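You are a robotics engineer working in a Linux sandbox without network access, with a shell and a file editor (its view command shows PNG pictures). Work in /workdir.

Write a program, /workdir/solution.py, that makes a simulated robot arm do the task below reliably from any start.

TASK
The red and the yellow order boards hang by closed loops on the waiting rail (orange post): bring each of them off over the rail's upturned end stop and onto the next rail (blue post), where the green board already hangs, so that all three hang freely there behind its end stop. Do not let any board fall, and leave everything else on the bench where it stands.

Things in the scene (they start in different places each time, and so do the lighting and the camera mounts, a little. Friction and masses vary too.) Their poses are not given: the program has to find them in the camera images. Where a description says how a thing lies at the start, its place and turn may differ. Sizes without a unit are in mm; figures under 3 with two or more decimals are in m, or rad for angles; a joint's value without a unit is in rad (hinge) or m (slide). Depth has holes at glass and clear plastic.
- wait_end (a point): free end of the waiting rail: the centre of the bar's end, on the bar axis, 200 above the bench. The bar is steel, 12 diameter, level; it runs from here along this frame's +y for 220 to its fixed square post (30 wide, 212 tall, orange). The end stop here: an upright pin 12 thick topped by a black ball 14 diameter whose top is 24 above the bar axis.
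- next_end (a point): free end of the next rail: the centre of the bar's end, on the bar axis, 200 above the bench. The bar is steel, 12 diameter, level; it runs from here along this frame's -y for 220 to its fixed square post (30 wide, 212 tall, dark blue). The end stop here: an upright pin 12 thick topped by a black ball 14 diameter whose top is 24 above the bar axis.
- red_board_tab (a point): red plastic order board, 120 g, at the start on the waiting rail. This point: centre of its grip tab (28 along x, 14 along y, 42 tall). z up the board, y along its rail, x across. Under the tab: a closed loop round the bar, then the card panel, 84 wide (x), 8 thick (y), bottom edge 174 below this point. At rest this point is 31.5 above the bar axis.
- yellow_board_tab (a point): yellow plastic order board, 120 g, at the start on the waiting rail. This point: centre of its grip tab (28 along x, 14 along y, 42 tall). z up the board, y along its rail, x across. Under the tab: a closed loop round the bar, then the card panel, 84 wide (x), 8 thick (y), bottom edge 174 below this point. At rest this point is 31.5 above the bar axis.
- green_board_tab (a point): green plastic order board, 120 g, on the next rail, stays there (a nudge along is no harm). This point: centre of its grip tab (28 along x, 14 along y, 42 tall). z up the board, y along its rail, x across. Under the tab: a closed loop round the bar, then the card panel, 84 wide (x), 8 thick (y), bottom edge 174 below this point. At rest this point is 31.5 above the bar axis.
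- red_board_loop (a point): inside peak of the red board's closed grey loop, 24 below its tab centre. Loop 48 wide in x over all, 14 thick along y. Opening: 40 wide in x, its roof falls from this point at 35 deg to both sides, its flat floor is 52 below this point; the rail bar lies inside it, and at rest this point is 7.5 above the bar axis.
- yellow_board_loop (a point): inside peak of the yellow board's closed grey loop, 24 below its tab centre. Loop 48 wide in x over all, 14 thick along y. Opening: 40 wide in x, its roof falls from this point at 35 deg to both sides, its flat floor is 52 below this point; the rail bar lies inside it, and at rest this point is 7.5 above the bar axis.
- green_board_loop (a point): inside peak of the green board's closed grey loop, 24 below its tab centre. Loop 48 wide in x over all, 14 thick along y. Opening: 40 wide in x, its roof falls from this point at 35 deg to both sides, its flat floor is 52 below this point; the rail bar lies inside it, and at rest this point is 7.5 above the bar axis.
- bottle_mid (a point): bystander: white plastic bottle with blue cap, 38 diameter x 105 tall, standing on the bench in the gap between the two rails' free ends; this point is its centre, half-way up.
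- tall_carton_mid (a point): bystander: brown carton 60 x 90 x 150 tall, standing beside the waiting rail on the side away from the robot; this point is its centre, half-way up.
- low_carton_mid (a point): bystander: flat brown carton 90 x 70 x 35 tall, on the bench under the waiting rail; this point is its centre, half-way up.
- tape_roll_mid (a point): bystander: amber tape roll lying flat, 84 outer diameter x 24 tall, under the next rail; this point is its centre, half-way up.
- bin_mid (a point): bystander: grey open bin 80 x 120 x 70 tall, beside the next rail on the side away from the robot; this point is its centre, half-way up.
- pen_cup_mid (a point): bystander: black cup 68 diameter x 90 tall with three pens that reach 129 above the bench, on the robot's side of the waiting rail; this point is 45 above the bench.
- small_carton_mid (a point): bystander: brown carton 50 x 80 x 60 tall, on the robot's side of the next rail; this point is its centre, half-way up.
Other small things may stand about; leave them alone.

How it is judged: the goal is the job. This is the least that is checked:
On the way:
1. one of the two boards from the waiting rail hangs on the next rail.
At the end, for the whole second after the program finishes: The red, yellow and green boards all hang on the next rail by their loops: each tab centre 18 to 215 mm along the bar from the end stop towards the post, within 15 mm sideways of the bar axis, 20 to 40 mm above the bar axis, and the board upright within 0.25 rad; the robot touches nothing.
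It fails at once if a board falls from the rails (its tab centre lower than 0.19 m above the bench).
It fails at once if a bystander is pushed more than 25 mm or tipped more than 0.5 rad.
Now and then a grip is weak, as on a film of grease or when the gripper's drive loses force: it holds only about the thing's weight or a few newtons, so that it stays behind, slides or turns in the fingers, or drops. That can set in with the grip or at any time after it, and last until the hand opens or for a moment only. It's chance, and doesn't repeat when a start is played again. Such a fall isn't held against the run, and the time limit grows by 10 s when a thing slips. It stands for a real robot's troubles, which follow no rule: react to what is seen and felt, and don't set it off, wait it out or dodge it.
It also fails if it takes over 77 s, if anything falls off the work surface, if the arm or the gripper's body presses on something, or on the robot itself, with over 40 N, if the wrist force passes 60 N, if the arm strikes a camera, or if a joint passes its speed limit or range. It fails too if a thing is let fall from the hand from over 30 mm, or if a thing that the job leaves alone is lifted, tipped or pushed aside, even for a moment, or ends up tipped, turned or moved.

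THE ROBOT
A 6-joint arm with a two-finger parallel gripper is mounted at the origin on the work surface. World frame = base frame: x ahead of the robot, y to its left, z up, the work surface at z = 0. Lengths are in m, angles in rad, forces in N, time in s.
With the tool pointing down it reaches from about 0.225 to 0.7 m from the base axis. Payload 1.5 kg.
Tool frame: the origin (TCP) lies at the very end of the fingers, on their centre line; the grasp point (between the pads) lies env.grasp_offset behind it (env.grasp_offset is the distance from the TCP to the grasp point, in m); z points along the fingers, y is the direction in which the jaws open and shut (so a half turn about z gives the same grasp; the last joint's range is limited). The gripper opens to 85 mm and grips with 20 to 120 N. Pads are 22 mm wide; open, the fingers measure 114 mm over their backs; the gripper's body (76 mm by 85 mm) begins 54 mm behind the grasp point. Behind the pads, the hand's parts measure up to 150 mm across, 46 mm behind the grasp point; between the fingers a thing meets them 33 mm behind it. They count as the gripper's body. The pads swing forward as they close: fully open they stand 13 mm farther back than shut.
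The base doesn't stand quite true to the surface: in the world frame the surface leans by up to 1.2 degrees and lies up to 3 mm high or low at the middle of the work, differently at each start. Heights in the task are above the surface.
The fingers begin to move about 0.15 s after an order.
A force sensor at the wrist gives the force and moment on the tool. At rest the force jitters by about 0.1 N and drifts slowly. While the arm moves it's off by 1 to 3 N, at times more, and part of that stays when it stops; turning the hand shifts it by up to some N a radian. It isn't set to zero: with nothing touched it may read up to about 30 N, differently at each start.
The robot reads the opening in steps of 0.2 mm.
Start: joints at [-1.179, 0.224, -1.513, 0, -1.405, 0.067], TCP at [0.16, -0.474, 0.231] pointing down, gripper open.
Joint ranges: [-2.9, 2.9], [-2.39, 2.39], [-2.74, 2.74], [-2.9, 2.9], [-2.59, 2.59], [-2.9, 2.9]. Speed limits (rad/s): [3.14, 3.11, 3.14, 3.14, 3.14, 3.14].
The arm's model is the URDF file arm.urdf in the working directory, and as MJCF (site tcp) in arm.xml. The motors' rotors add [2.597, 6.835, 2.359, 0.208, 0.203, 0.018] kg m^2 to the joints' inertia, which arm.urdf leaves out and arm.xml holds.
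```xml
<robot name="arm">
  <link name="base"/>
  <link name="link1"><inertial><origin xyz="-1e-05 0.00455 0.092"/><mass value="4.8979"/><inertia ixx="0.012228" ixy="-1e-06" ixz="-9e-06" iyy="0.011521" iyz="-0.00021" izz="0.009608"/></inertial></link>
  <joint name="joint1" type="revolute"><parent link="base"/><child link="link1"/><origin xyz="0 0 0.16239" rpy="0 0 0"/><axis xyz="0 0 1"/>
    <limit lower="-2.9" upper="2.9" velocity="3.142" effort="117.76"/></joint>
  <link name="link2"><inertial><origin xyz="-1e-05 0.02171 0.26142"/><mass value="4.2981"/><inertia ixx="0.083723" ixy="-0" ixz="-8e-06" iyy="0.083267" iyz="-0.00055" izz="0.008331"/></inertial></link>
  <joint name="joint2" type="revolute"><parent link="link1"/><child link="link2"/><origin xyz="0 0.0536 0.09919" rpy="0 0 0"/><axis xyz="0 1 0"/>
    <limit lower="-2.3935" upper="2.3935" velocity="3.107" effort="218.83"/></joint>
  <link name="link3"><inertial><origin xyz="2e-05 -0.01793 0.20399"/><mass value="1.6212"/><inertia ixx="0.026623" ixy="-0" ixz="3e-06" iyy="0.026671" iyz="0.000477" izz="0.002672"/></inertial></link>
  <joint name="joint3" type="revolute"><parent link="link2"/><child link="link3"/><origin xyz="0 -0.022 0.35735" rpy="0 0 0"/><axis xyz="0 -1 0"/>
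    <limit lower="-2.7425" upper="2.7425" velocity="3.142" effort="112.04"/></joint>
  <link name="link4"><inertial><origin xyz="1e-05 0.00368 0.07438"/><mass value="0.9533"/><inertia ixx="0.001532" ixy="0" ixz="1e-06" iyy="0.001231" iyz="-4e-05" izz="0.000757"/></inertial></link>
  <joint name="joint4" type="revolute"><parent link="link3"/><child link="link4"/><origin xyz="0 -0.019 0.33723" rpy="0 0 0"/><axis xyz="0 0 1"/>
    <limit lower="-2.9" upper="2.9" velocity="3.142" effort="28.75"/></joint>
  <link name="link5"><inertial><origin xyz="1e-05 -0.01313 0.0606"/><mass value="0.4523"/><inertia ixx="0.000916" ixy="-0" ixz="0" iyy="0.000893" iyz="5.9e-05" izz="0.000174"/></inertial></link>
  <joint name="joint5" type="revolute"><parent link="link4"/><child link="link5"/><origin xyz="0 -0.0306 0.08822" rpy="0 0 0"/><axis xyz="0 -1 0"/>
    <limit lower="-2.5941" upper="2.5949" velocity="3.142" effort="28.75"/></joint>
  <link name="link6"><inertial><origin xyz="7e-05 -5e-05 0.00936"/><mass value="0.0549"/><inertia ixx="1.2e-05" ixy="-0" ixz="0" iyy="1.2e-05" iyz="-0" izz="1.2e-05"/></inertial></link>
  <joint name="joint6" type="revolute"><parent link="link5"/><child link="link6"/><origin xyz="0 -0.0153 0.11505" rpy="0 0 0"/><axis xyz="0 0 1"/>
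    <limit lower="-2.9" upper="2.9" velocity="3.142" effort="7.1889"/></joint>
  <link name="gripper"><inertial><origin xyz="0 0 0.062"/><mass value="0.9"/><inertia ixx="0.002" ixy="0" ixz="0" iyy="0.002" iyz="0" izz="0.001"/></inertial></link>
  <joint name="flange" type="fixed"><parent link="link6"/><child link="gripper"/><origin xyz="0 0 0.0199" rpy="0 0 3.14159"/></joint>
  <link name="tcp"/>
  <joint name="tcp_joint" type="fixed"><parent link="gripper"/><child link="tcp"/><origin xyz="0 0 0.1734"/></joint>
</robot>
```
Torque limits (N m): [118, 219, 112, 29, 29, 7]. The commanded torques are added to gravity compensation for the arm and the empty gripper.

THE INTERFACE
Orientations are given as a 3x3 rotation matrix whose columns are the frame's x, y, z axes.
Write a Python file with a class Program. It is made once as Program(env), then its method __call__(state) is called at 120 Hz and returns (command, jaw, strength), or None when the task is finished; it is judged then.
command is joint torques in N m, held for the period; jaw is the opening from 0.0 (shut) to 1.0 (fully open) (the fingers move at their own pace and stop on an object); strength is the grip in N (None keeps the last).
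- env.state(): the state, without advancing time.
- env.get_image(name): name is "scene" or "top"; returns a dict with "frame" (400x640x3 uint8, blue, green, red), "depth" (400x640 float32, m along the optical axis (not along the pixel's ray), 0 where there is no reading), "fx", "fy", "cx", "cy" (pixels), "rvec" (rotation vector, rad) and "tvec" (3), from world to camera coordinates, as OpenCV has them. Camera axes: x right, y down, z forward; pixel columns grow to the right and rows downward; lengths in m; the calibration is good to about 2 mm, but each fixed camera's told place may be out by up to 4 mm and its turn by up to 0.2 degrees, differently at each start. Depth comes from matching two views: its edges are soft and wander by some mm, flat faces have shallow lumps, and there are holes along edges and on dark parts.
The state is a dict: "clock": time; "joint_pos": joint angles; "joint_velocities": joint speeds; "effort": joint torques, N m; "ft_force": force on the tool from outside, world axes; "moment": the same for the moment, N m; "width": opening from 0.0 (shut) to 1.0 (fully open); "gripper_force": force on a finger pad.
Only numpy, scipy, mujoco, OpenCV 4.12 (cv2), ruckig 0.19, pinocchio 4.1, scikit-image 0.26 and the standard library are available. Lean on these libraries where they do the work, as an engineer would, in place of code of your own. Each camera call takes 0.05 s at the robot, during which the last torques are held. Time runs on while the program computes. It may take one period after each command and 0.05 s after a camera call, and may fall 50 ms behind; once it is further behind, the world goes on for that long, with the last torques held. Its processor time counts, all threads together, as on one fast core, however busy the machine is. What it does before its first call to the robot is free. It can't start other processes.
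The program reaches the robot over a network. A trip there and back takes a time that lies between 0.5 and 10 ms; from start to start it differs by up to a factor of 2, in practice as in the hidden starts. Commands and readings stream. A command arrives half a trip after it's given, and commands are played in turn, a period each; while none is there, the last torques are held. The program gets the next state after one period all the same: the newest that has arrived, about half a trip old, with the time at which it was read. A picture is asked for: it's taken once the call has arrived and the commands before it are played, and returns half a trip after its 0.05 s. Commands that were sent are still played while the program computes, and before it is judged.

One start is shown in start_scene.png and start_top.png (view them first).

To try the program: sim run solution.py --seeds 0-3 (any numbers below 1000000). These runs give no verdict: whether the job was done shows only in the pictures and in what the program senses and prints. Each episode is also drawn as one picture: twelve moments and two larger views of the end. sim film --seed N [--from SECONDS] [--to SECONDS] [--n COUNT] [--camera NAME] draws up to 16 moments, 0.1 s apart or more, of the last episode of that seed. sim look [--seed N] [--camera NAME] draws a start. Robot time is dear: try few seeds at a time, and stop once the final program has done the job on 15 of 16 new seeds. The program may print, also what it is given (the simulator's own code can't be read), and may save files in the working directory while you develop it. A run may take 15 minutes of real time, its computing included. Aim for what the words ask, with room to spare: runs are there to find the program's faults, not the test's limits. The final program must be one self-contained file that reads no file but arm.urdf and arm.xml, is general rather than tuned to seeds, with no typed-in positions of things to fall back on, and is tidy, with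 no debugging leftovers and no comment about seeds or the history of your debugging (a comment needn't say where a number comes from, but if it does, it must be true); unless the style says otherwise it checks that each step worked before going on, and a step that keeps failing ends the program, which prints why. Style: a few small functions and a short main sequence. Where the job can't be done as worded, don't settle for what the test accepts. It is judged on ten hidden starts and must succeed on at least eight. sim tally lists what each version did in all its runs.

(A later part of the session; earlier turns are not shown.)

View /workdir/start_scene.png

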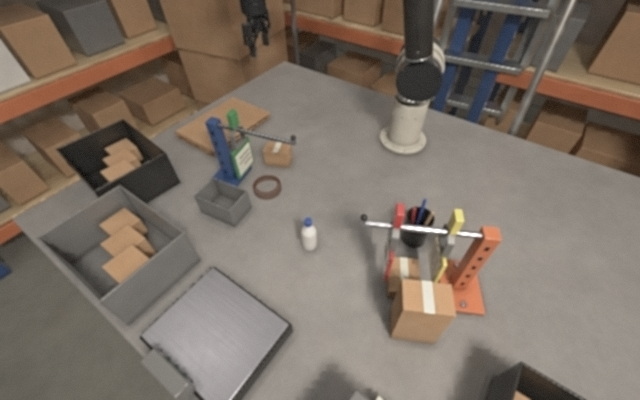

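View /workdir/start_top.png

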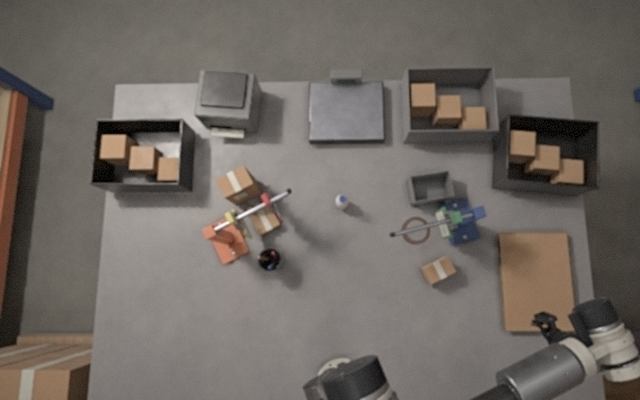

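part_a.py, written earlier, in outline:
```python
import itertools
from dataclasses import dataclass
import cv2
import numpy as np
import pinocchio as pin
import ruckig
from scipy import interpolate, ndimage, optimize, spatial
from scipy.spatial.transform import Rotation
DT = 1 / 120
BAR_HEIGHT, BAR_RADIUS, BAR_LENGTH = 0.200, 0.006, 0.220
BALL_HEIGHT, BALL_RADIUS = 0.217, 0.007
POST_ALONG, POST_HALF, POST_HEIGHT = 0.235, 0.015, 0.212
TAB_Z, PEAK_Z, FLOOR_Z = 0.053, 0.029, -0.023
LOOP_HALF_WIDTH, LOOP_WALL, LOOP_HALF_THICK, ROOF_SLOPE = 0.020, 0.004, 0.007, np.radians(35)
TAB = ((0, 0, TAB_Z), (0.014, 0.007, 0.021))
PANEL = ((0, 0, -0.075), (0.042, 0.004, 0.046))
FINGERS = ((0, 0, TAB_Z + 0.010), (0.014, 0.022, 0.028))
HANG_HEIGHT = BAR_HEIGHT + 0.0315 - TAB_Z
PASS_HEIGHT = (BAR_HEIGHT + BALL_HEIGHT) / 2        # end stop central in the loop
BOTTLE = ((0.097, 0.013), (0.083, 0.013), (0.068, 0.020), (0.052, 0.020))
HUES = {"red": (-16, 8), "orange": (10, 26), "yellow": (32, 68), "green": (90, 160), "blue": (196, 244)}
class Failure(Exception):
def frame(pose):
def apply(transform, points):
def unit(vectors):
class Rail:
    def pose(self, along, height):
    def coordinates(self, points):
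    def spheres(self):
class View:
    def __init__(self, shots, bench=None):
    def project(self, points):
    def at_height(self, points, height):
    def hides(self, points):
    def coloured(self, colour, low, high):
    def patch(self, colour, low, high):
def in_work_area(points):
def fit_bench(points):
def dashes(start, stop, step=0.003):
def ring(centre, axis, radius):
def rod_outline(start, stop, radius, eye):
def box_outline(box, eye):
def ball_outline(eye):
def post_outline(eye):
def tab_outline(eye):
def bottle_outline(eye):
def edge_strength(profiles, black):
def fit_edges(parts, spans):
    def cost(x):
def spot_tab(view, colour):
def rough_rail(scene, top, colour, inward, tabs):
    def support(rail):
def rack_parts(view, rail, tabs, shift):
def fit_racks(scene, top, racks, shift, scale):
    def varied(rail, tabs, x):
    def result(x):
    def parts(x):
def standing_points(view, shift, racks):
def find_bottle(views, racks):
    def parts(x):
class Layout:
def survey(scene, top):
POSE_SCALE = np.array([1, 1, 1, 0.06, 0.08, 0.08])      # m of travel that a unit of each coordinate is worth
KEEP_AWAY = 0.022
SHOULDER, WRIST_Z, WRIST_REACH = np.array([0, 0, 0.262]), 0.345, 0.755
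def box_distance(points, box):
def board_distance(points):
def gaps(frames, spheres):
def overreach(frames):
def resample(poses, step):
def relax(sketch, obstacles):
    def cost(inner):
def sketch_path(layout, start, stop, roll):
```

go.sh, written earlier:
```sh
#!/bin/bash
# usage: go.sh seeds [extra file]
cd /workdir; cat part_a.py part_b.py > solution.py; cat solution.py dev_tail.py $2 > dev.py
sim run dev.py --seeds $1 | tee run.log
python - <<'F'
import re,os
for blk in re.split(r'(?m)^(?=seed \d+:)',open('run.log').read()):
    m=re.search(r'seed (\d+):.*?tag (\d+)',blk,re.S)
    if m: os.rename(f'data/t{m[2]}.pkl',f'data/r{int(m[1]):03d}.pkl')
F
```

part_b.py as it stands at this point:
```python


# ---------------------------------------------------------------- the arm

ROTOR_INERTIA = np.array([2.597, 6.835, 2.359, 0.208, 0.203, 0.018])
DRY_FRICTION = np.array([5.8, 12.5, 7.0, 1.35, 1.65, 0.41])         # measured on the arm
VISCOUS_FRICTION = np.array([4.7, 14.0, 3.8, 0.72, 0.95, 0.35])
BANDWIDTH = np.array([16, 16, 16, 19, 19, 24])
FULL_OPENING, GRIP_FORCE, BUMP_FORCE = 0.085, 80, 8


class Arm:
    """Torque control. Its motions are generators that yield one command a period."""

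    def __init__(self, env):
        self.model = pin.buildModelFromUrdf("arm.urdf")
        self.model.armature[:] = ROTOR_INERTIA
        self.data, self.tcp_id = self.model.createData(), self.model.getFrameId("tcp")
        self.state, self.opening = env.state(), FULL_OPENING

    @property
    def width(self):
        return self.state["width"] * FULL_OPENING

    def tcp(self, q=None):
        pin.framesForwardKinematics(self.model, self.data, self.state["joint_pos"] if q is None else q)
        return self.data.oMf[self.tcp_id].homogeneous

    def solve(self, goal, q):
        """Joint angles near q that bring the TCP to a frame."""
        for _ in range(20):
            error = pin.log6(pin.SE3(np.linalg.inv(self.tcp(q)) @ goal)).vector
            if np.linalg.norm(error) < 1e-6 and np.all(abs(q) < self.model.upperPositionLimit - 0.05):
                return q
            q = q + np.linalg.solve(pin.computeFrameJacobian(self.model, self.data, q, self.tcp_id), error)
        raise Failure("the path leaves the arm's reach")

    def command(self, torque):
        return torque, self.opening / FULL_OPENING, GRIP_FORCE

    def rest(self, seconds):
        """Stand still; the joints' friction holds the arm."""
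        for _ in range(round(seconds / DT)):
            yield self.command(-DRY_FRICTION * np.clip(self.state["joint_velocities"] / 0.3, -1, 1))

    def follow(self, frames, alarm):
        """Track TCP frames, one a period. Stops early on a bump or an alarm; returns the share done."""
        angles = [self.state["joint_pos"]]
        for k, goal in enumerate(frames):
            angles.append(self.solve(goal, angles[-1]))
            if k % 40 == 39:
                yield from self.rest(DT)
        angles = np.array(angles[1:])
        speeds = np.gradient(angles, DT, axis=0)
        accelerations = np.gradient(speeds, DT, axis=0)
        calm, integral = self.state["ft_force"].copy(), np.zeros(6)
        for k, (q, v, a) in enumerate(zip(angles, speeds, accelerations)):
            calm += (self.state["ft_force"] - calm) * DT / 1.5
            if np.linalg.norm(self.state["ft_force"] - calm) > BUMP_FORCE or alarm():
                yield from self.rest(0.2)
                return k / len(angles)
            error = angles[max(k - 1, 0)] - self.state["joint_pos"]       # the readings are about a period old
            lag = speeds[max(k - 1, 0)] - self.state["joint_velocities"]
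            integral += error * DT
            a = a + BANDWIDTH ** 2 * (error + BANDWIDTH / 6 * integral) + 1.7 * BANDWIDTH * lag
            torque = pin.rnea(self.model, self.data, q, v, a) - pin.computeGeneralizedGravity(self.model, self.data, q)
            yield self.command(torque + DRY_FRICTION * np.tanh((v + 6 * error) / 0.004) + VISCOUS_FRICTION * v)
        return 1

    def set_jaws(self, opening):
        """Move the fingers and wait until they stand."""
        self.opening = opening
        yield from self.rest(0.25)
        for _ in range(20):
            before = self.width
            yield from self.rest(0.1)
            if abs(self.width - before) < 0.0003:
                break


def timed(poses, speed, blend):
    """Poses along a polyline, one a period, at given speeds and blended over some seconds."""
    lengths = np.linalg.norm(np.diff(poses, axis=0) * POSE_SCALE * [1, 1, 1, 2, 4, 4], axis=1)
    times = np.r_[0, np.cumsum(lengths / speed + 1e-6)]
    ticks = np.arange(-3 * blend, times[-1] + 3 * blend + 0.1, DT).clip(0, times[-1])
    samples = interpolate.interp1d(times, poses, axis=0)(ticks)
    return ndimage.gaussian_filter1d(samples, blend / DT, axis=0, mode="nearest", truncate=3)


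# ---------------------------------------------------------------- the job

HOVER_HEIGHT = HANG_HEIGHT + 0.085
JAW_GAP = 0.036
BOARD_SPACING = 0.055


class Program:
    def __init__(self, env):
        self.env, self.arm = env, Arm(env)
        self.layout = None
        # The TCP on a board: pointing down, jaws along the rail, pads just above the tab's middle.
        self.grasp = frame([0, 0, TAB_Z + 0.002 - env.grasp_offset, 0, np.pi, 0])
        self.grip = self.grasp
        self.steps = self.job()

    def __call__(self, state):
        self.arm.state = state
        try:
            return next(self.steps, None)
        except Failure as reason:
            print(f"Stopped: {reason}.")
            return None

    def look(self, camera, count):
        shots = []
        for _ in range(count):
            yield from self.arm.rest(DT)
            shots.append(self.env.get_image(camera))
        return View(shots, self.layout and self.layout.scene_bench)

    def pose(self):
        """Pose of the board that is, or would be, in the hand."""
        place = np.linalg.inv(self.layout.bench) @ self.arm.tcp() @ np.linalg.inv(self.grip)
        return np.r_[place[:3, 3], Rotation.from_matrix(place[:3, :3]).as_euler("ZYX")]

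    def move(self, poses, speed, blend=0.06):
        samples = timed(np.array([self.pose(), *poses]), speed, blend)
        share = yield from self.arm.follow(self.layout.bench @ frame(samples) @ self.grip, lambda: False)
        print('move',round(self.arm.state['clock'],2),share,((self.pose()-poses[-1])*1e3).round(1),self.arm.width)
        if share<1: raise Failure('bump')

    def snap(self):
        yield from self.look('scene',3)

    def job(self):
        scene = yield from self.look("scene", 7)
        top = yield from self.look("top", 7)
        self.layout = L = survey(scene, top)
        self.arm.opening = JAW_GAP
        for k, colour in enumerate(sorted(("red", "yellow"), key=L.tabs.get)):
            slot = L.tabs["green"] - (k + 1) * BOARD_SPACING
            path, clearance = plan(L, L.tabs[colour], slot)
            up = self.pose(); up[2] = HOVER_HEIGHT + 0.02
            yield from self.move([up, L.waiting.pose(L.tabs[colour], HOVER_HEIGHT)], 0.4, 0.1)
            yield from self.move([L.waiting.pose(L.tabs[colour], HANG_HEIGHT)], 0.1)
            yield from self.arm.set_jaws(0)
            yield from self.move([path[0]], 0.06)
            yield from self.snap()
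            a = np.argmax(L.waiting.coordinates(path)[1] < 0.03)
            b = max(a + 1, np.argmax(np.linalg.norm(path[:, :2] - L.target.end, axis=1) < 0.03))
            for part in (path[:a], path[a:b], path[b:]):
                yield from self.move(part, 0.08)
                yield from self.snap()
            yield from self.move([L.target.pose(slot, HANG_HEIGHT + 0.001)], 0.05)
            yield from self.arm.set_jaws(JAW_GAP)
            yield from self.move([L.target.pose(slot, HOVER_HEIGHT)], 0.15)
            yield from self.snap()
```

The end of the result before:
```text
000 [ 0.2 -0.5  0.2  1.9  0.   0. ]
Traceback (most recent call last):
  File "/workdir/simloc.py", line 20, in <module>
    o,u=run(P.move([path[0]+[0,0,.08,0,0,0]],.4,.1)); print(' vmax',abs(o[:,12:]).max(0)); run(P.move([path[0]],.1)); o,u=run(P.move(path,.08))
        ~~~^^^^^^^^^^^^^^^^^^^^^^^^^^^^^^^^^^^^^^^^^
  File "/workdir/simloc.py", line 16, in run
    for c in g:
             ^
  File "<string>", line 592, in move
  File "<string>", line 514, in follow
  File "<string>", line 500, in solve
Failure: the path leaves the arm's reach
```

```bash
cd /workdir; sed -i 's/env.grasp_offset, 0, np.pi, 0\])/env.grasp_offset, 0, 0, np.pi])/' part_b.py; export OMP_NUM_THREADS=1 OPENBLAS_NUM_THREADS=1; python simloc.py
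```

```text
000 [ 0.2 -0.5  0.2 -1.2 -0.  -0. ]
move 2.53 1 [ 0.1 -0.2  0.  -0.4 -0.3 -0.7] 0.017
 vmax [0.9 0.7 1.  0.  0.3 0.2]
move 3.82 1 [ 0.1 -0.5  0.2 -1.4 -0.2 -0.7] 0.017
move 14.79 1 [ 0.  -0.  -0.3 -0.1  0.4 -0.2] 0.017
 dev mm 0.5732183018360696 clear 7.079088283776521 6.997967182153636 T 10.966666666666667 q [-0.2  0.3 -1.5 -0.1 -1.6 -0.2] [ 0.2  0.6 -1.1  0.3 -1.4  1.3] vmax [0.2 0.1 0.2 0.2 0.2 0.6] chatter [0.2 0.4 0.3 0.1 0.1 0. ]
029 [ 0.2 -0.5  0.2 -1.2  0.   0. ]
move 2.46 1 [-0.1  0.1 -0.  -0.6 -0.1  0.8] 0.017
 vmax [1.  0.6 0.9 0.  0.2 0.2]
move 3.75 1 [-0.1  0.5  0.2  0.9 -0.1  0.7] 0.017
move 13.51 1 [-0.  -0.  -0.   0.   0.3 -0.2] 0.017
 dev mm 0.513549930474744 clear 7.437504387469577 7.336911549352475 T 9.758333333333333 q [-0.2  0.2 -1.5 -0.1 -2.  -0.2] [ 0.2  0.7 -1.   0.3 -1.4  0.7] vmax [0.2 0.2 0.3 0.2 0.3 0.5] chatter [0.2 0.4 0.2 0.1 0.  0. ]
001 [ 0.2 -0.5  0.2 -1.2 -0.   0. ]
move 2.9 1 [ 0.1 -0.4  0.1 -0.8 -0.1 -0.5] 0.017
 vmax [1.  0.9 1.4 0.  0.5 0.4]
move 4.19 1 [ 0.1 -0.3  0.  -1.   0.2 -0.3] 0.017
move 12.48 1 [ 0.   0.2  0.  -0.2  0.   0.5] 0.017
 dev mm 1.563480997150321 clear 7.889536099858384 7.543711032577075 T 8.283333333333333 q [-0.4  0.4 -1.3 -0.1 -1.6 -0.3] [ 0.4  0.7 -0.8  0.1 -1.5 -0.1] vmax [0.2 0.2 0.3 0.2 0.1 0.2] chatter [0.3 0.8 0.6 0.1 0.1 0. ]
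002 [ 0.2 -0.5  0.2 -1.2 -0.  -0. ]
move 2.23 1 [-0.  -0.3  0.  -4.1 -0.4 -0.7] 0.017
 vmax [1.  0.6 0.6 0.  0.2 0.2]
move 3.52 1 [ 0.1 -0.6  0.3 -1.7 -0.5 -0.9] 0.017
move 11.22 1 [-0.1 -0.2  0.   0.1  0.3 -0.8] 0.017
 dev mm 1.4854107266604761 clear 6.8027833197258145 6.926215828488143 T 7.691666666666666 q [-0.4  0.1 -1.6 -0.2 -2.1 -0.3] [ 0.1  0.8 -0.9  0.1 -1.4  0.2] vmax [0.3 0.3 0.4 0.3 0.3 0.5] chatter [0.5 0.4 0.6 0.1 0.1 0. ]
```

```bash
cd /workdir; ./go.sh 1-4
```

```text
seed 1: stopped at 39.88 s: the program stopped with an error, or used up its computing time (39.88 s, 1.72 s of it while the program computed)
  peaks (forces smoothed over 0.04 s; joint_speed as a share of its limit): {'wrist_N': 5.08, 'joint_speed': 0.4}
  printed:
    Traceback (most recent call last):
      File "/workdir/dev.py", line 643, in __call__
        _pk.dump(dict(shots=s.shots,log=np.array(s.log),layout=L),open('/workdir/data/t%s.pkl'%tag,'wb'))
        ~~~~~~~~^^^^^^^^^^^^^^^^^^^^^^^^^^^^^^^^^^^^^^^^^^^^^^^^^^^^^^^^^^^^^^^^^^^^^^^^^^^^^^^^^^^^^^^^^
    OSError: [Errno 27] File too large
    move 5.56 1 [ 0.1 -0.3  0.1 -1.8 -0.2 -0.5] 0.0359657494145199
    move 6.9 1 [ 0.1 -0.4  0.4 -2.6 -0.2 -0.4] 0.0359657494145199
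    move 8.32 1 [ 0.1 -0.2 -0.3 -2.1  0.3 -0.3] 0.013078454332552695
    move 9.72 1 [-0.5  0.1 -0.2 -0.5  0.7  0.2] 0.013078454332552695
    move 15.24 1 [-0.1  0.   0.  -0.1  0.1 -0.4] 0.013078454332552695
    move 18.28 1 [-0.  -0.   0.  -0.3  0.1 -0.4] 0.013078454332552695
    move 19.56 1 [ 0.9 -0.2  0.7  0.  -2.4 -1.3] 0.013078454332552695
    move 21.05 1 [-0.1 -0.3  0.  -1.  -0.2 -0.5] 0.0359657494145199
    move 23.71 1 [ 0.2 -0.4  0.1  0.6 -0.2 -0.8] 0.0359657494145199
    move 25.05 1 [ 0.3 -0.6  0.4 -0.4 -0.3 -0.8] 0.0359657494145199
    move 26.48 1 [ 0.2 -0.4 -0.4  0.2  0.4 -0.8] 0.013078454332552695
    move 29.05 1 [-0.2  0.4  0.3 -0.4 -0.3  0.2] 0.013078454332552695
    move 34.53 1 [-0.1 -0.   0.  -0.3  0.1 -0.5] 0.013078454332552695
    move 36.9 1 [-0.1  0.  -0.3 -0.2  0.4  0.5] 0.013078454332552695
    move 38.18 1 [ 0.5 -0.   0.7  0.  -1.5  0. ] 0.013078454332552695
    move 39.67 1 [-0.  -0.2 -0.  -0.6 -0.5  0.3] 0.0359657494145199
    tag 2492151
seed 2: ran (4.0 s, 1.72 s of it while the program computed)
  peaks (forces smoothed over 0.04 s; joint_speed as a share of its limit): {'wrist_N': 0.07, 'joint_speed': 0.0}
  printed:
    Stopped: the path leaves the arm's reach.
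    tag 3125676
seed 3: ran (9.06 s, 1.58 s of it while the program computed)
  peaks (forces smoothed over 0.04 s; joint_speed as a share of its limit): {'wrist_N': 6.08, 'joint_speed': 0.39}
  printed:
    move 5.56 1 [-0.2  0.  -0.  -1.2  0.1  0.7] 0.0359657494145199
    move 6.9 1 [-0.3  0.4  0.1 -0.5  0.1  0.9] 0.0359657494145199
    move 7.75 0.19130434782608696 [ -0.3   0.4 -28.5  -0.6   0.6   0.8] 0.012860480093676817
    Stopped: bump.
    tag 2968627
seed 4: stopped at 35.88 s: the program stopped with an error, or used up its computing time (35.88 s, 1.54 s of it while the program computed)
  peaks (forces smoothed over 0.04 s; joint_speed as a share of its limit): {'wrist_N': 5.39, 'joint_speed': 0.35}
  printed:
    Traceback (most recent call last):
      File "/workdir/dev.py", line 643, in __call__
        _pk.dump(dict(shots=s.shots,log=np.array(s.log),layout=L),open('/workdir/data/t%s.pkl'%tag,'wb'))
        ~~~~~~~~^^^^^^^^^^^^^^^^^^^^^^^^^^^^^^^^^^^^^^^^^^^^^^^^^^^^^^^^^^^^^^^^^^^^^^^^^^^^^^^^^^^^^^^^^
    OSError: [Errno 27] File too large
    move 5.32 1 [ 0.1 -0.3  0.1 -0.7 -0.4 -0.5] 0.0359657494145199
    move 6.66 1 [ 0.2 -0.5  0.3 -1.1 -0.3 -0.6] 0.0359657494145199
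    move 8.08 1 [ 0.2 -0.4 -0.2 -1.  -0.  -0.7] 0.013078454332552695
    move 9.47 1 [ 0.2  0.5  0.2  0.4 -0.5  0.4] 0.013078454332552695
    move 13.31 1 [-0.  -0.   0.   1.1  0.1 -0.5] 0.013078454332552695
    move 16.32 1 [-0.   0.1  0.  -0.5 -0.  -0.2] 0.013078454332552695
    move 17.61 1 [ 0.1  0.3  0.1  0.  -0.  -0.1] 0.013078454332552695
    move 19.11 1 [-0.1 -0.4 -0.2 -1.5 -0.  -0.2] 0.0359657494145199
    move 21.5 1 [ 0.2 -0.4  0.1  1.2 -0.6 -0.6] 0.0359657494145199
    move 22.84 1 [ 0.3 -0.4  0.3  1.  -0.5 -0.7] 0.0359657494145199
    move 24.27 1 [ 0.2 -0.3 -0.3  1.2 -0.  -0.9] 0.013078454332552695
    move 26.77 1 [ 0.1  0.2  0.3  0.1 -0.5  0.7] 0.013078454332552695
    move 30.58 1 [-0.  -0.2  0.1  1.   0.  -0.8] 0.013078454332552695
    move 32.86 1 [-0.1  0.2 -0.2 -0.6  0.3  0.2] 0.013078454332552695
    move 34.15 1 [ 0.1  0.3  0.1 -0.2  0.   0.3] 0.013078454332552695
    move 35.65 1 [ 0.  -0.2 -0.2 -1.3 -0.1  0.1] 0.0359657494145199
    tag 2479001
seed 1 drawn, picture: /workdir/pics/film_36_1.png
seed 2 drawn, picture: /workdir/pics/film_36_2.png
seed 3 drawn, picture: /workdir/pics/film_36_3.png
seed 4 drawn, picture: /workdir/pics/film_36_4.png
4 run
```

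View /workdir/pics/film_36_1.png

```bash
cd /workdir; ls -la data/r*; python - <<'E'
import pickle,numpy as np
np.set_printoptions(suppress=True,linewidth=220,precision=2)
d=pickle.load(open('data/r003.pkl','rb')); L=d['log']; m=L[:,0]>6.6
f0=L[m][0,7:13]
for r in L[m][::3]: print('%.2f'%r[0],r[7:13]-f0,r[13:16],r[22:25]*1e3)
d=pickle.load(open('data/r002.pkl','rb')); print(d['layout'])
E
```

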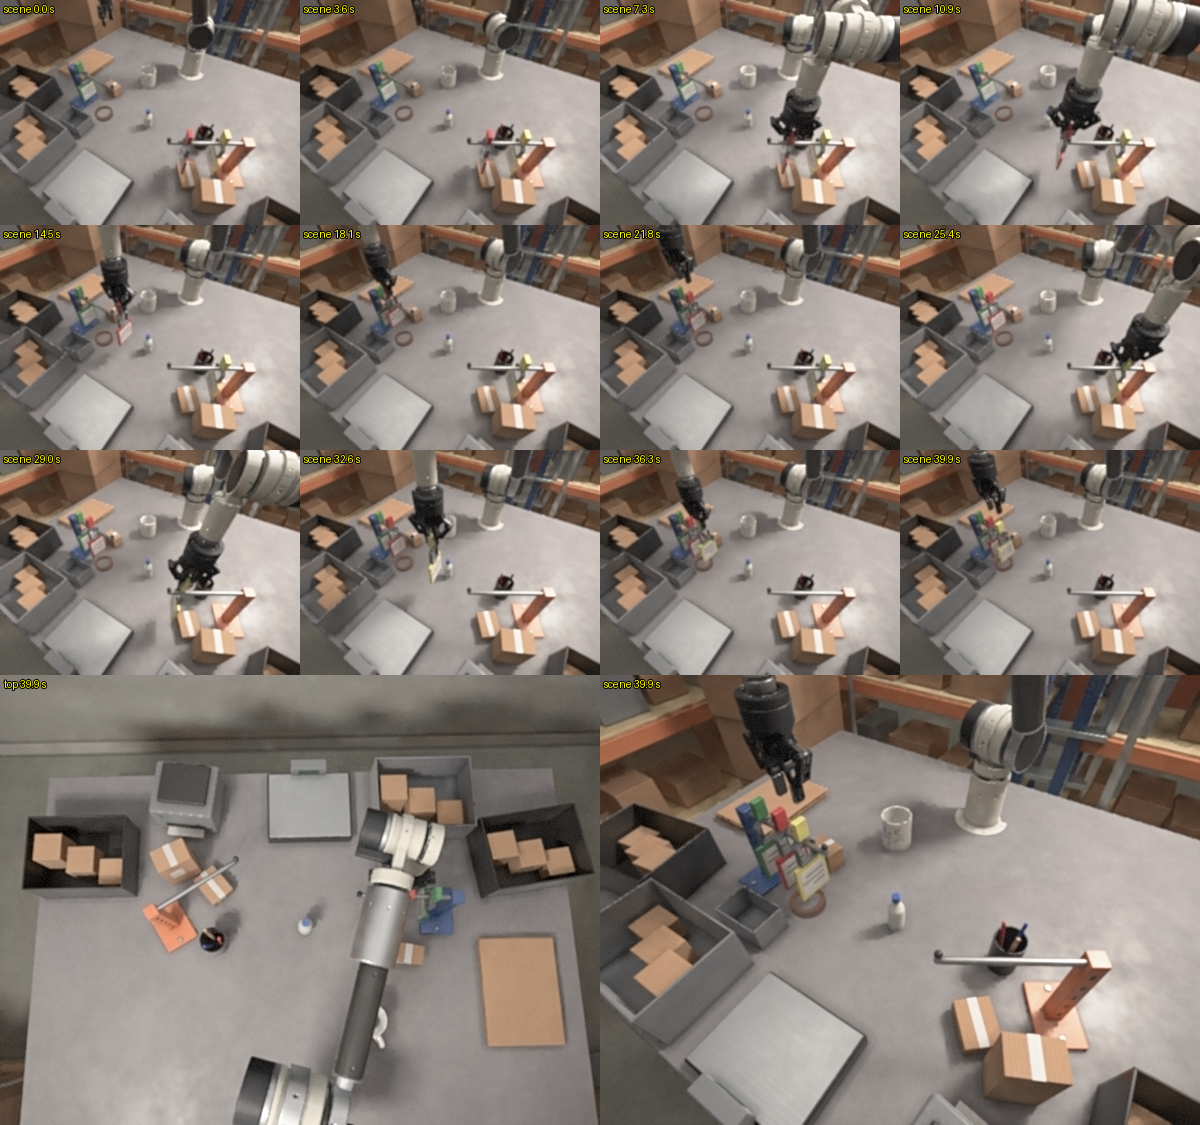

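```text
-rw-r--r-- 1 agent agent 67108864 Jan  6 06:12 data/r001.pkl
-rw-r--r-- 1 agent agent 25126030 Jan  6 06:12 data/r002.pkl
-rw-r--r-- 1 agent agent 25266456 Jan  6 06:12 data/r003.pkl
-rw-r--r-- 1 agent agent 67108864 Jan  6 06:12 data/r004.pkl
6.61 [0. 0. 0. 0. 0. 0.] [35.97  0.   36.  ] [452.73 249.94 181.51]
6.63 [ 0.43  0.28 -0.39 -0.04 -0.02  0.  ] [35.97  0.   36.  ] [452.8  249.82 180.25]
6.66 [-0.29  0.12 -0.55 -0.04 -0.01 -0.01] [35.97  0.   36.  ] [452.86 249.71 179.41]
6.68 [-0.49 -0.34 -0.25 -0.04  0.   -0.02] [35.97  0.   36.  ] [452.87 249.68 178.94]
6.71 [-0.38 -0.42 -0.32 -0.02  0.   -0.01] [35.97  0.   36.  ] [452.87 249.69 178.71]
6.73 [-0.09 -0.46  0.1  -0.03 -0.01 -0.01] [35.97  0.   36.  ] [452.87 249.69 178.65]
6.76 [-0.17 -0.28  0.05 -0.04 -0.01 -0.01] [35.97  0.   36.  ] [452.87 249.69 178.65]
6.78 [-0.28 -0.65  0.29 -0.03 -0.02 -0.01] [35.97  0.   36.  ] [452.87 249.7  178.65]
6.81 [-0.3  -0.31  0.36 -0.04 -0.01  0.01] [35.97  0.   36.  ] [452.87 249.69 178.65]
6.83 [-0.62 -0.44  0.34 -0.03 -0.02 -0.02] [35.97  0.   36.  ] [452.87 249.69 178.65]
6.86 [-0.39 -0.46  0.12 -0.03 -0.01  0.  ] [35.97  0.   36.  ] [452.88 249.69 178.65]
6.88 [-0.35 -0.61  0.14 -0.03 -0.01 -0.01] [35.97  0.   36.  ] [452.88 249.69 178.65]
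6.91 [-0.36 -0.73  0.31 -0.03 -0.01 -0.01] [35.97  0.    0.  ] [452.87 249.69 178.65]
6.93 [-0.24 -0.43  0.36 -0.04 -0.01 -0.  ] [35.97  0.    0.  ] [452.87 249.69 178.65]
6.96 [-0.4  -0.42  0.34 -0.02 -0.02 -0.  ] [35.97  0.    0.  ] [452.87 249.69 178.65]
6.98 [-0.39 -0.31  0.15 -0.02 -0.   -0.  ] [35.97  0.    0.  ] [452.88 249.69 178.65]
7.01 [-0.39 -0.61  0.01 -0.03 -0.02  0.  ] [35.97  0.    0.  ] [452.88 249.69 178.65]
7.03 [-0.52 -0.61 -0.04 -0.04  0.   -0.01] [35.97  0.    0.  ] [452.88 249.69 178.65]
7.06 [-0.25 -0.54  0.23 -0.03 -0.   -0.  ] [35.97  0.    0.  ] [452.87 249.69 178.65]
7.08 [-0.34 -0.54  0.05 -0.03 -0.02  0.  ] [33.57  0.    0.  ] [452.87 249.69 178.65]
7.11 [-0.44 -0.56  0.07 -0.03 -0.01 -0.02] [30.08  0.    0.  ] [452.87 249.69 178.65]
7.13 [-0.43 -0.61  0.02 -0.03 -0.01 -0.  ] [26.37  0.    0.  ] [452.87 249.69 178.65]
7.16 [-0.36 -0.66  0.24 -0.02 -0.01  0.01] [22.67  0.    0.  ] [452.88 249.69 178.65]
7.18 [-0.24 -0.42 -0.04 -0.05 -0.02 -0.  ] [18.96  0.    0.  ] [452.87 249.69 178.65]
7.21 [-0.42 -0.45  0.14 -0.01 -0.02  0.  ] [15.26  0.    0.  ] [452.87 249.69 178.65]
7.23 [-0.32 -1.36  3.12 -0.18  0.12 -0.01] [12.86 79.26  0.  ] [452.94 249.7  178.78]
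7.26 [-1.13 -1.08  6.19 -0.09  0.18  0.  ] [12.86 79.68  0.  ] [452.92 249.71 178.75]
7.28 [-1.21 -1.3   6.38 -0.14  0.16 -0.  ] [12.86 79.68  0.  ] [452.92 249.7  178.75]
7.31 [-1.36 -1.31  5.93 -0.12  0.17  0.  ] [12.86 79.68  0.  ] [452.92 249.71 178.75]
7.33 [-1.47 -1.1   6.08 -0.09  0.17 -0.01] [12.86 79.68  0.  ] [452.92 249.7  178.75]
7.36 [-1.46 -0.97  5.78 -0.1   0.16 -0.01] [12.86 79.68  0.  ] [452.92 249.7  178.75]
7.38 [-1.42 -1.01  6.1  -0.09  0.18 -0.01] [12.86 79.68  0.  ] [452.92 249.71 178.75]
7.41 [-1.27 -0.93  5.94 -0.1   0.17  0.  ] [12.86 79.68  0.  ] [452.92 249.7  178.75]
7.43 [-1.26 -0.87  6.01 -0.09  0.18 -0.01] [12.86 79.68  0.  ] [452.92 249.71 178.76]
7.46 [-1.57 -1.21  5.63 -0.1   0.17 -0.  ] [12.86 79.67  0.  ] [452.92 249.71 178.75]
7.48 [-0.57 -0.91  0.8  -0.05  0.02 -0.02] [12.86 79.43  0.  ] [452.89 249.69 178.8 ]
7.51 [-0.25 -0.84 -1.83 -0.03  0.01  0.  ] [12.86 79.07  0.  ] [452.83 249.66 178.96]
7.53 [ 0.3  -0.81 -1.99 -0.04 -0.02 -0.01] [12.86 79.06  0.  ] [452.78 249.63 179.26]
7.56 [ 0.15 -0.86 -1.93 -0.02 -0.04 -0.01] [12.86 79.06  0.  ] [452.75 249.6  179.84]
7.58 [ 1.17 -0.31  0.8   0.1  -0.23 -0.01] [12.86 79.04  0.  ] [452.9  249.69 180.17]
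7.61 [-0.88 -1.21 -3.08 -0.1   0.11  0.  ] [12.86 79.    0.  ] [452.74 249.59 179.93]
7.63 [ 0.53 -0.33 -0.06  0.   -0.06 -0.02] [12.86 79.01  0.  ] [452.85 249.67 180.12]
7.66 [-0.33 -0.91 -2.35 -0.05  0.02 -0.  ] [12.86 79.    0.  ] [452.77 249.61 179.97]
7.68 [-0.18 -0.29 -0.32  0.   -0.05 -0.  ] [12.86 79.01  0.  ] [452.83 249.65 180.08]
7.71 [-0.31 -0.68 -1.48 -0.04  0.01 -0.  ] [12.86 79.01  0.  ] [452.79 249.62 180.01]
7.73 [ 0.12 -0.7  -0.85 -0.02 -0.03  0.  ] [12.86 79.01  0.  ] [452.81 249.64 180.05]
{'bench': array([[ 1.  , -0.  , -0.  ,  0.  ],
       [ 0.  ,  1.  , -0.02, -0.  ],
       [ 0.  ,  0.02,  1.  , -0.  ],
       [ 0.  ,  0.  ,  0.  ,  1.  ]]), 'scene_bench': array([[ 1.  , -0.  , -0.  ,  0.  ],
       [ 0.  ,  1.  , -0.02,  0.  ],
       [ 0.  ,  0.02,  1.  , -0.  ],
       [ 0.  ,  0.  ,  0.  ,  1.  ]]), 'waiting': {'end': array([ 0.45, -0.04]), 'yaw': np.float64(-0.10032984253475491), 'inward': 1}, 'target': {'end': array([ 0.46, -0.08]), 'yaw': np.float64(-0.22548022940109472), 'inward': -1}, 'tabs': {'red': np.float64(0.153223679214369), 'yellow': np.float64(0.07077201765510578), 'green': np.float64(0.17089350012770382)}, 'obstacles': array([[ 0.45, -0.04,  0.2 ,  0.01],
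       [ 0.45, -0.03,  0.2 ,  0.01],
       [ 0.45, -0.03,  0.2 ,  0.01],
       ...,
       [ 0.72, -0.47,  0.11,  0.01],
       [ 0.72, -0.47,  0.12,  0.01],
       [ 0.72,  0.29,  0.05,  0.01]], shape=(841, 4))}
```

```bash
cd /workdir; cat > rec.py <<'E'
import pickle
from part_a import *
Ls=pickle.load(open('layouts.pkl','rb'))
T=[]
for s in (1,4):
    u=pickle._Unpickler(open('data/r%03d.pkl'%s,'rb'))
    try: u.load()
    except Exception as e: pass
    shots=[x for x in u.memo.values() if isinstance(x,tuple) and len(x)==5 and isinstance(x[0],str) and x[0] in('scene','top')]
    pickle.dump(shots,open('data/rec%d.pkl'%s,'wb'))
    L=survey(View([x[1] for x in shots[:7]]),View([x[1] for x in shots[7:14]]))
    for k in (0,1,2,3,5,6):
        sh=shots[14+3*k:17+3*k]; V=View([x[1] for x in sh],L.scene_bench); F=frame(sh[0][3])
        c=V.project(apply(F,np.array([0,0,-.01]))); z=np.linalg.norm(V.eye-F[:3,3])*5.5
        W=np.array([[z,0,130-z*c[0]],[0,z,190-z*c[1]]]); a=cv2.warpAffine((V.image*130).clip(0,255).astype(np.uint8),W,(266,380),flags=cv2.INTER_CUBIC)
        h=cv2.applyColorMap(np.clip(V.height/.3*255,0,255).astype(np.uint8),cv2.COLORMAP_TURBO); h[V.depth==0]=0; b=cv2.warpAffine(h,W,(266,380),flags=0)
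        e=apply(np.linalg.inv(F),V.eye)
        for q in V.project(apply(F,np.vstack([box_outline(TAB,e),box_outline(PANEL,e)])[:,0]))@W[:,:2].T+W[:,2]: cv2.circle(a,tuple(np.round(q).astype(int).tolist()),0,(255,255,0)); cv2.circle(b,tuple(np.round(q).astype(int).tolist()),0,(255,255,255))
        T.append(np.vstack([a,b]))
cv2.imwrite('a.png',np.vstack([np.hstack(T[:6]),np.hstack(T[6:])]))
E
python rec.py
```

View /workdir/a.png

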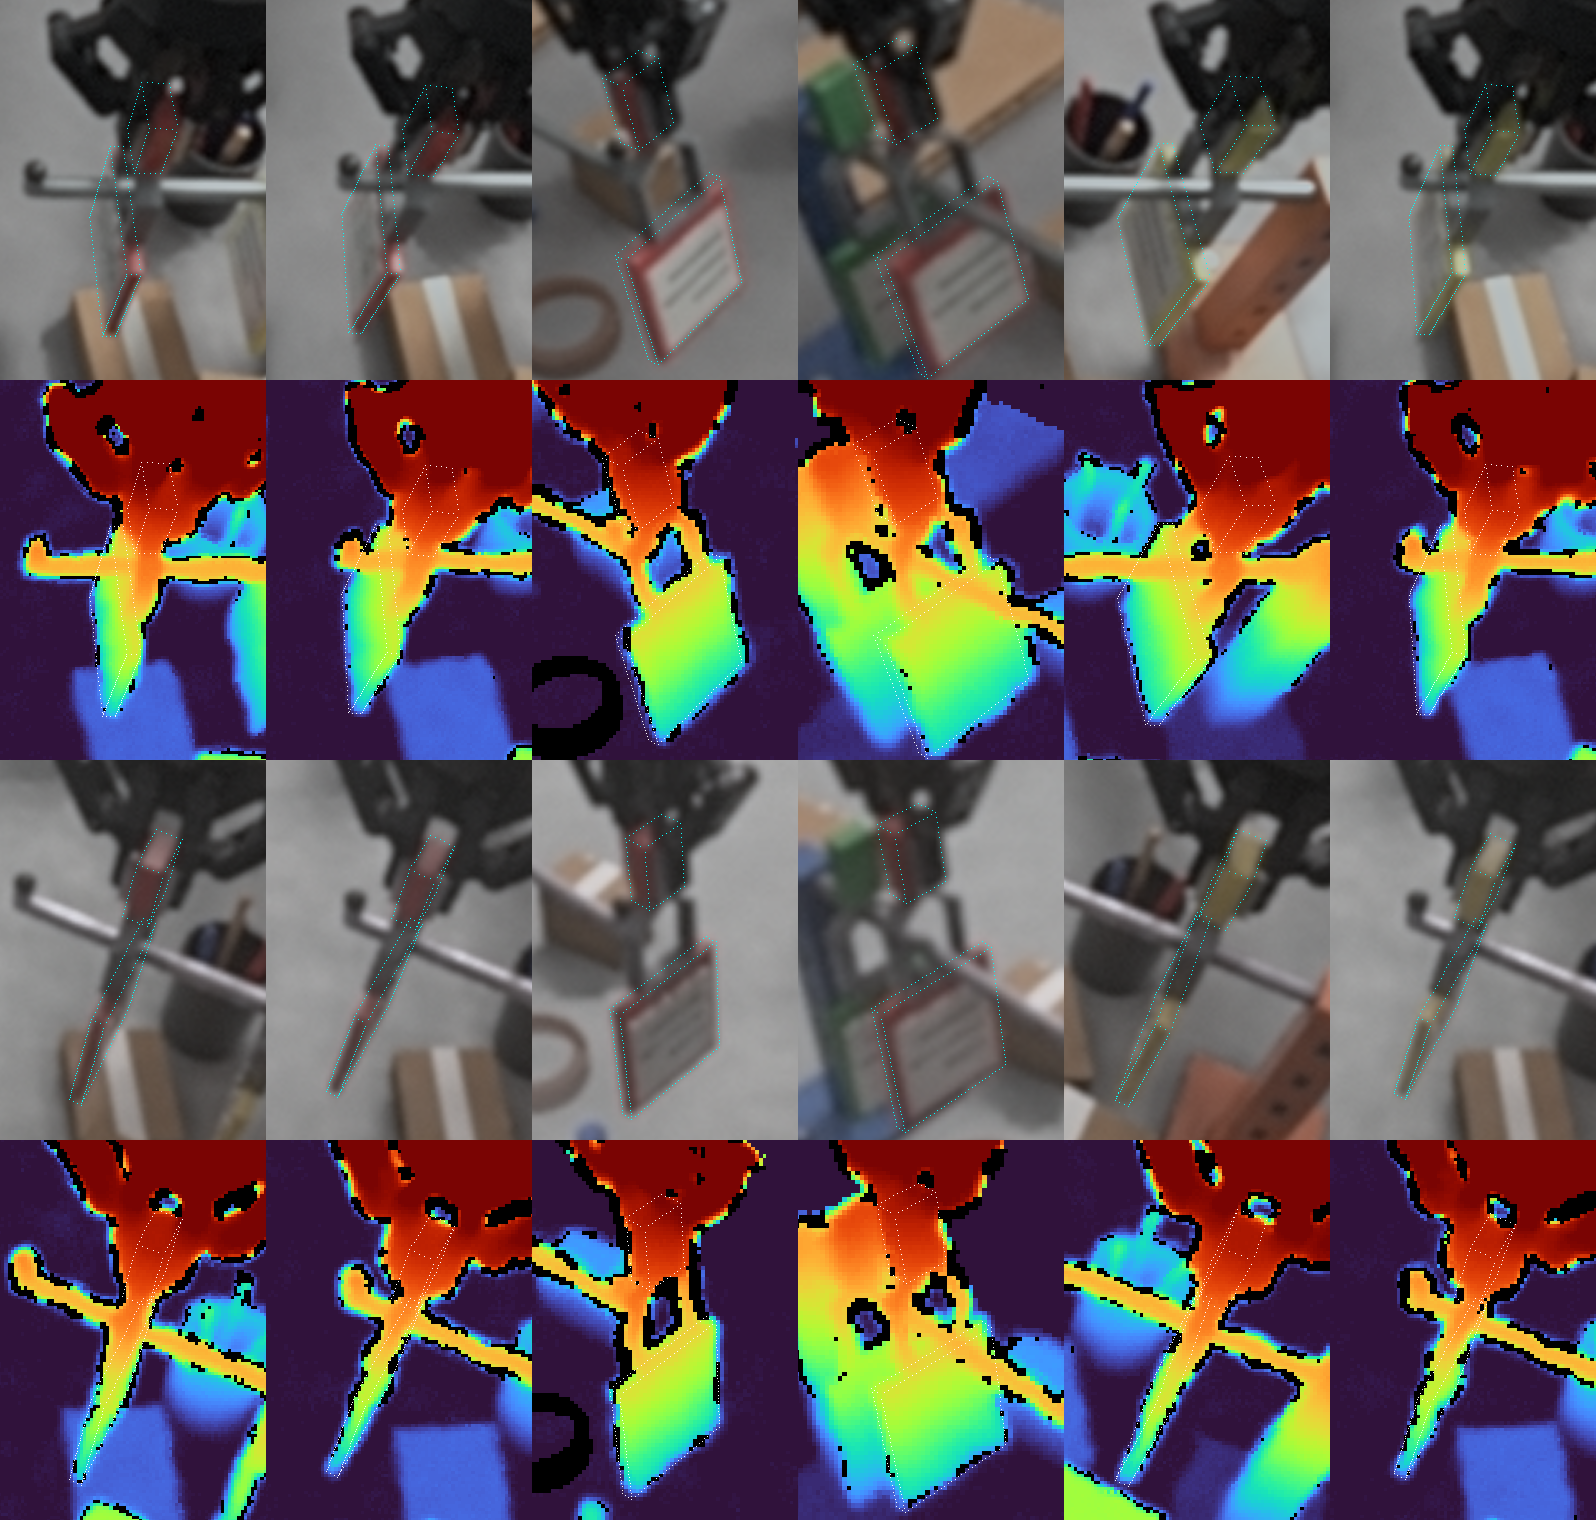

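```bash
cd /workdir; cat > slip.py <<'E'
import pickle,time
from part_a import *
np.set_printoptions(suppress=True,linewidth=220,precision=1)
def faces(box,step=.003):
    centre,half=np.array(box); out=[]
    for axis,side in itertools.product(range(3),(-1,1)):
        ticks=[[side*h] if k==axis else (np.arange(n:=round(2*h/step))+.5)*2*h/n-h for k,h in enumerate(half)]
        out+=[(*(centre+p),*(side*np.eye(3)[axis])) for p in itertools.product(*ticks)]
    return np.array(out)
def paint():
    tab,panel=faces(TAB),faces(PANEL)
    card=(abs(panel[:,0])<.036)&(panel[:,2]<-.040)&(panel[:,2]>-.116)
    return np.vstack([tab[tab[:,4]==0],panel[~card]])
PAINT=paint()
def tint(view,colour):
    a,b=HUES[colour]; mid=(a+b)/2
    off=abs((view.hsv[...,0]-mid+180)%360-180)
    return np.float32(((b-a)/2+12-off).clip(0,12)/12*(view.hsv[...,1]/SAT).clip(0,1)**2)
SAT=.3
def slipped(x):
    x=np.atleast_2d(x); z=0*x[:,0]
    return frame(np.c_[z,x[:,0],x[:,1]+TAB_Z,z,x[:,2],z])@frame([0,0,-TAB_Z,0,0,0])
def measure(view,colour,place):
    local=apply(np.linalg.inv(place),view.points)
    T=tint(view,colour)*ndimage.binary_dilation((abs(local[...,1])<.014)&(abs(local[...,0])<.1)&(abs(local[...,2]+.04)<.13)&(view.depth>0),iterations=2)
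    facing=(unit(apply(np.linalg.inv(place),view.eye)-PAINT[:,:3])*PAINT[:,3:]).sum(1)
    P,w=PAINT[facing>0,:3],facing[facing>0]
    def cost(x):
        F=place@slipped(x.T); uv=view.project(np.einsum('kij,nj->kni',F[:,:3,:3],P)+F[:,None,:3,3])
        return -cv2.remap(T,np.float32(uv),None,cv2.INTER_LINEAR)@w/w.sum()
    r=optimize.differential_evolution(cost,[(-.007,.007),(-.04,.008),(-.4,.4)],strategy='rand1bin',maxiter=60,tol=2e-3,polish=False,vectorized=True,updating='deferred',rng=0)
    return r.x,-r.fun,-cost(np.array([[r.x[0]],[0],[0]]))[0],T
if __name__=='__main__':
  I=[]
  for s in (1,4):
    shots=pickle.load(open('data/rec%d.pkl'%s,'rb'))
    L=survey(View([x[1] for x in shots[:7]]),View([x[1] for x in shots[7:14]]))
    for k in (0,1,2,3,5,6):
        sh=shots[14+3*k:17+3*k]; V=View([x[1] for x in sh],L.scene_bench); F=frame(sh[0][3]); col='red' if k<5 else 'yellow'; o=[]
        for x in ([0,-.03,0],[0,-.008,.15],[0,0,0]):
            t=time.process_time(); r,a,b,T=measure(V,col,F@np.linalg.inv(slipped(x)[0])); o+=[(r-x)*1e3,'%.2f %.2f'%(a,b)]
        print(s,k,*o,'%.2fs'%(time.process_time()-t))
        c=V.project(apply(F,np.array([0,0,-.01]))); z=np.linalg.norm(V.eye-F[:3,3])*5.5
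        W=np.array([[z,0,130-z*c[0]],[0,z,190-z*c[1]]]); a=cv2.warpAffine(np.dstack([(T*255).astype(np.uint8)]*3),W,(266,380),flags=0); F=F@slipped(r)[0]
        e=apply(np.linalg.inv(F),V.eye)
        for q in V.project(apply(F,np.vstack([box_outline(TAB,e),box_outline(PANEL,e)])[:,0]))@W[:,:2].T+W[:,2]: cv2.circle(a,tuple(np.round(q).astype(int).tolist()),0,(0,0,255))
        I.append(a)
  cv2.imwrite('a.png',np.vstack([np.hstack(I[:6]),np.hstack(I[6:])]))
E
export OMP_NUM_THREADS=1 OPENBLAS_NUM_THREADS=1; python slip.py
```

View /workdir/a.png

```text
1 0 [ 2.7 -2.4 48.1] 0.53 0.34 [ 2.4  0.  42.5] 0.55 0.34 [ 2.6 -2.8 45.5] 0.53 0.49 0.16s
1 1 [ 2.6 -2.6 20.8] 0.50 0.29 [ 2.2 -0.7 18.8] 0.53 0.28 [ 2.8 -3.4 23.7] 0.50 0.48 0.14s
1 2 [ 6.2 -1.5  5.8] 0.65 0.25 [ 6.9 -0.5  3.6] 0.67 0.28 [ 6.1 -1.9  6.4] 0.65 0.64 0.17s
1 3 [ 7.  -1.9 11.6] 0.57 0.20 [ 7.  -1.9 14.2] 0.57 0.17 [ 7.  -2.5 12.1] 0.56 0.54 0.18s
1 5 [ 2.  -5.5 10.3] 0.49 0.25 [ 0.6 -2.8  3.6] 0.51 0.25 [ 1.7 -5.5  7. ] 0.48 0.46 0.12s
1 6 [ 4.2 -5.7 16.8] 0.46 0.28 [ 2.9 -1.1  8.1] 0.48 0.28 [ 4.  -5.8 12.2] 0.45 0.43 0.13s
4 0 [ -1.6   0.8 176.4] 0.52 0.36 [ -1.    1.8 135.5] 0.55 0.37 [ -1.4   0.8 174.3] 0.52 0.45 0.14s
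4 1 [ -2.3   1.8 307.8] 0.55 0.33 [ -1.6   3.4 249.3] 0.56 0.32 [ -2.3   1.3 308.8] 0.55 0.37 0.12s
4 2 [ 1.3 -0.1 13.9] 0.42 0.18 [ 1.3  0.5 17.3] 0.43 0.23 [ 0.9 -1.2 14.9] 0.42 0.41 0.16s
4 3 [ 3.4  2.5 -6.7] 0.43 0.21 [ 3.3  2.9 -5.4] 0.44 0.23 [ 3.4  2.2 -5.5] 0.43 0.42 0.16s
4 5 [  1.9   1.8 339.7] 0.70 0.49 [  1.7   2.6 245.7] 0.70 0.49 [  1.8   1.4 338.8] 0.70 0.58 0.13s
4 6 [ -2.9   2.5 364.1] 0.45 0.26 [ -2.1   6.1 249.2] 0.45 0.25 [ -2.9   1.9 362.7] 0.45 0.29 0.16s
```

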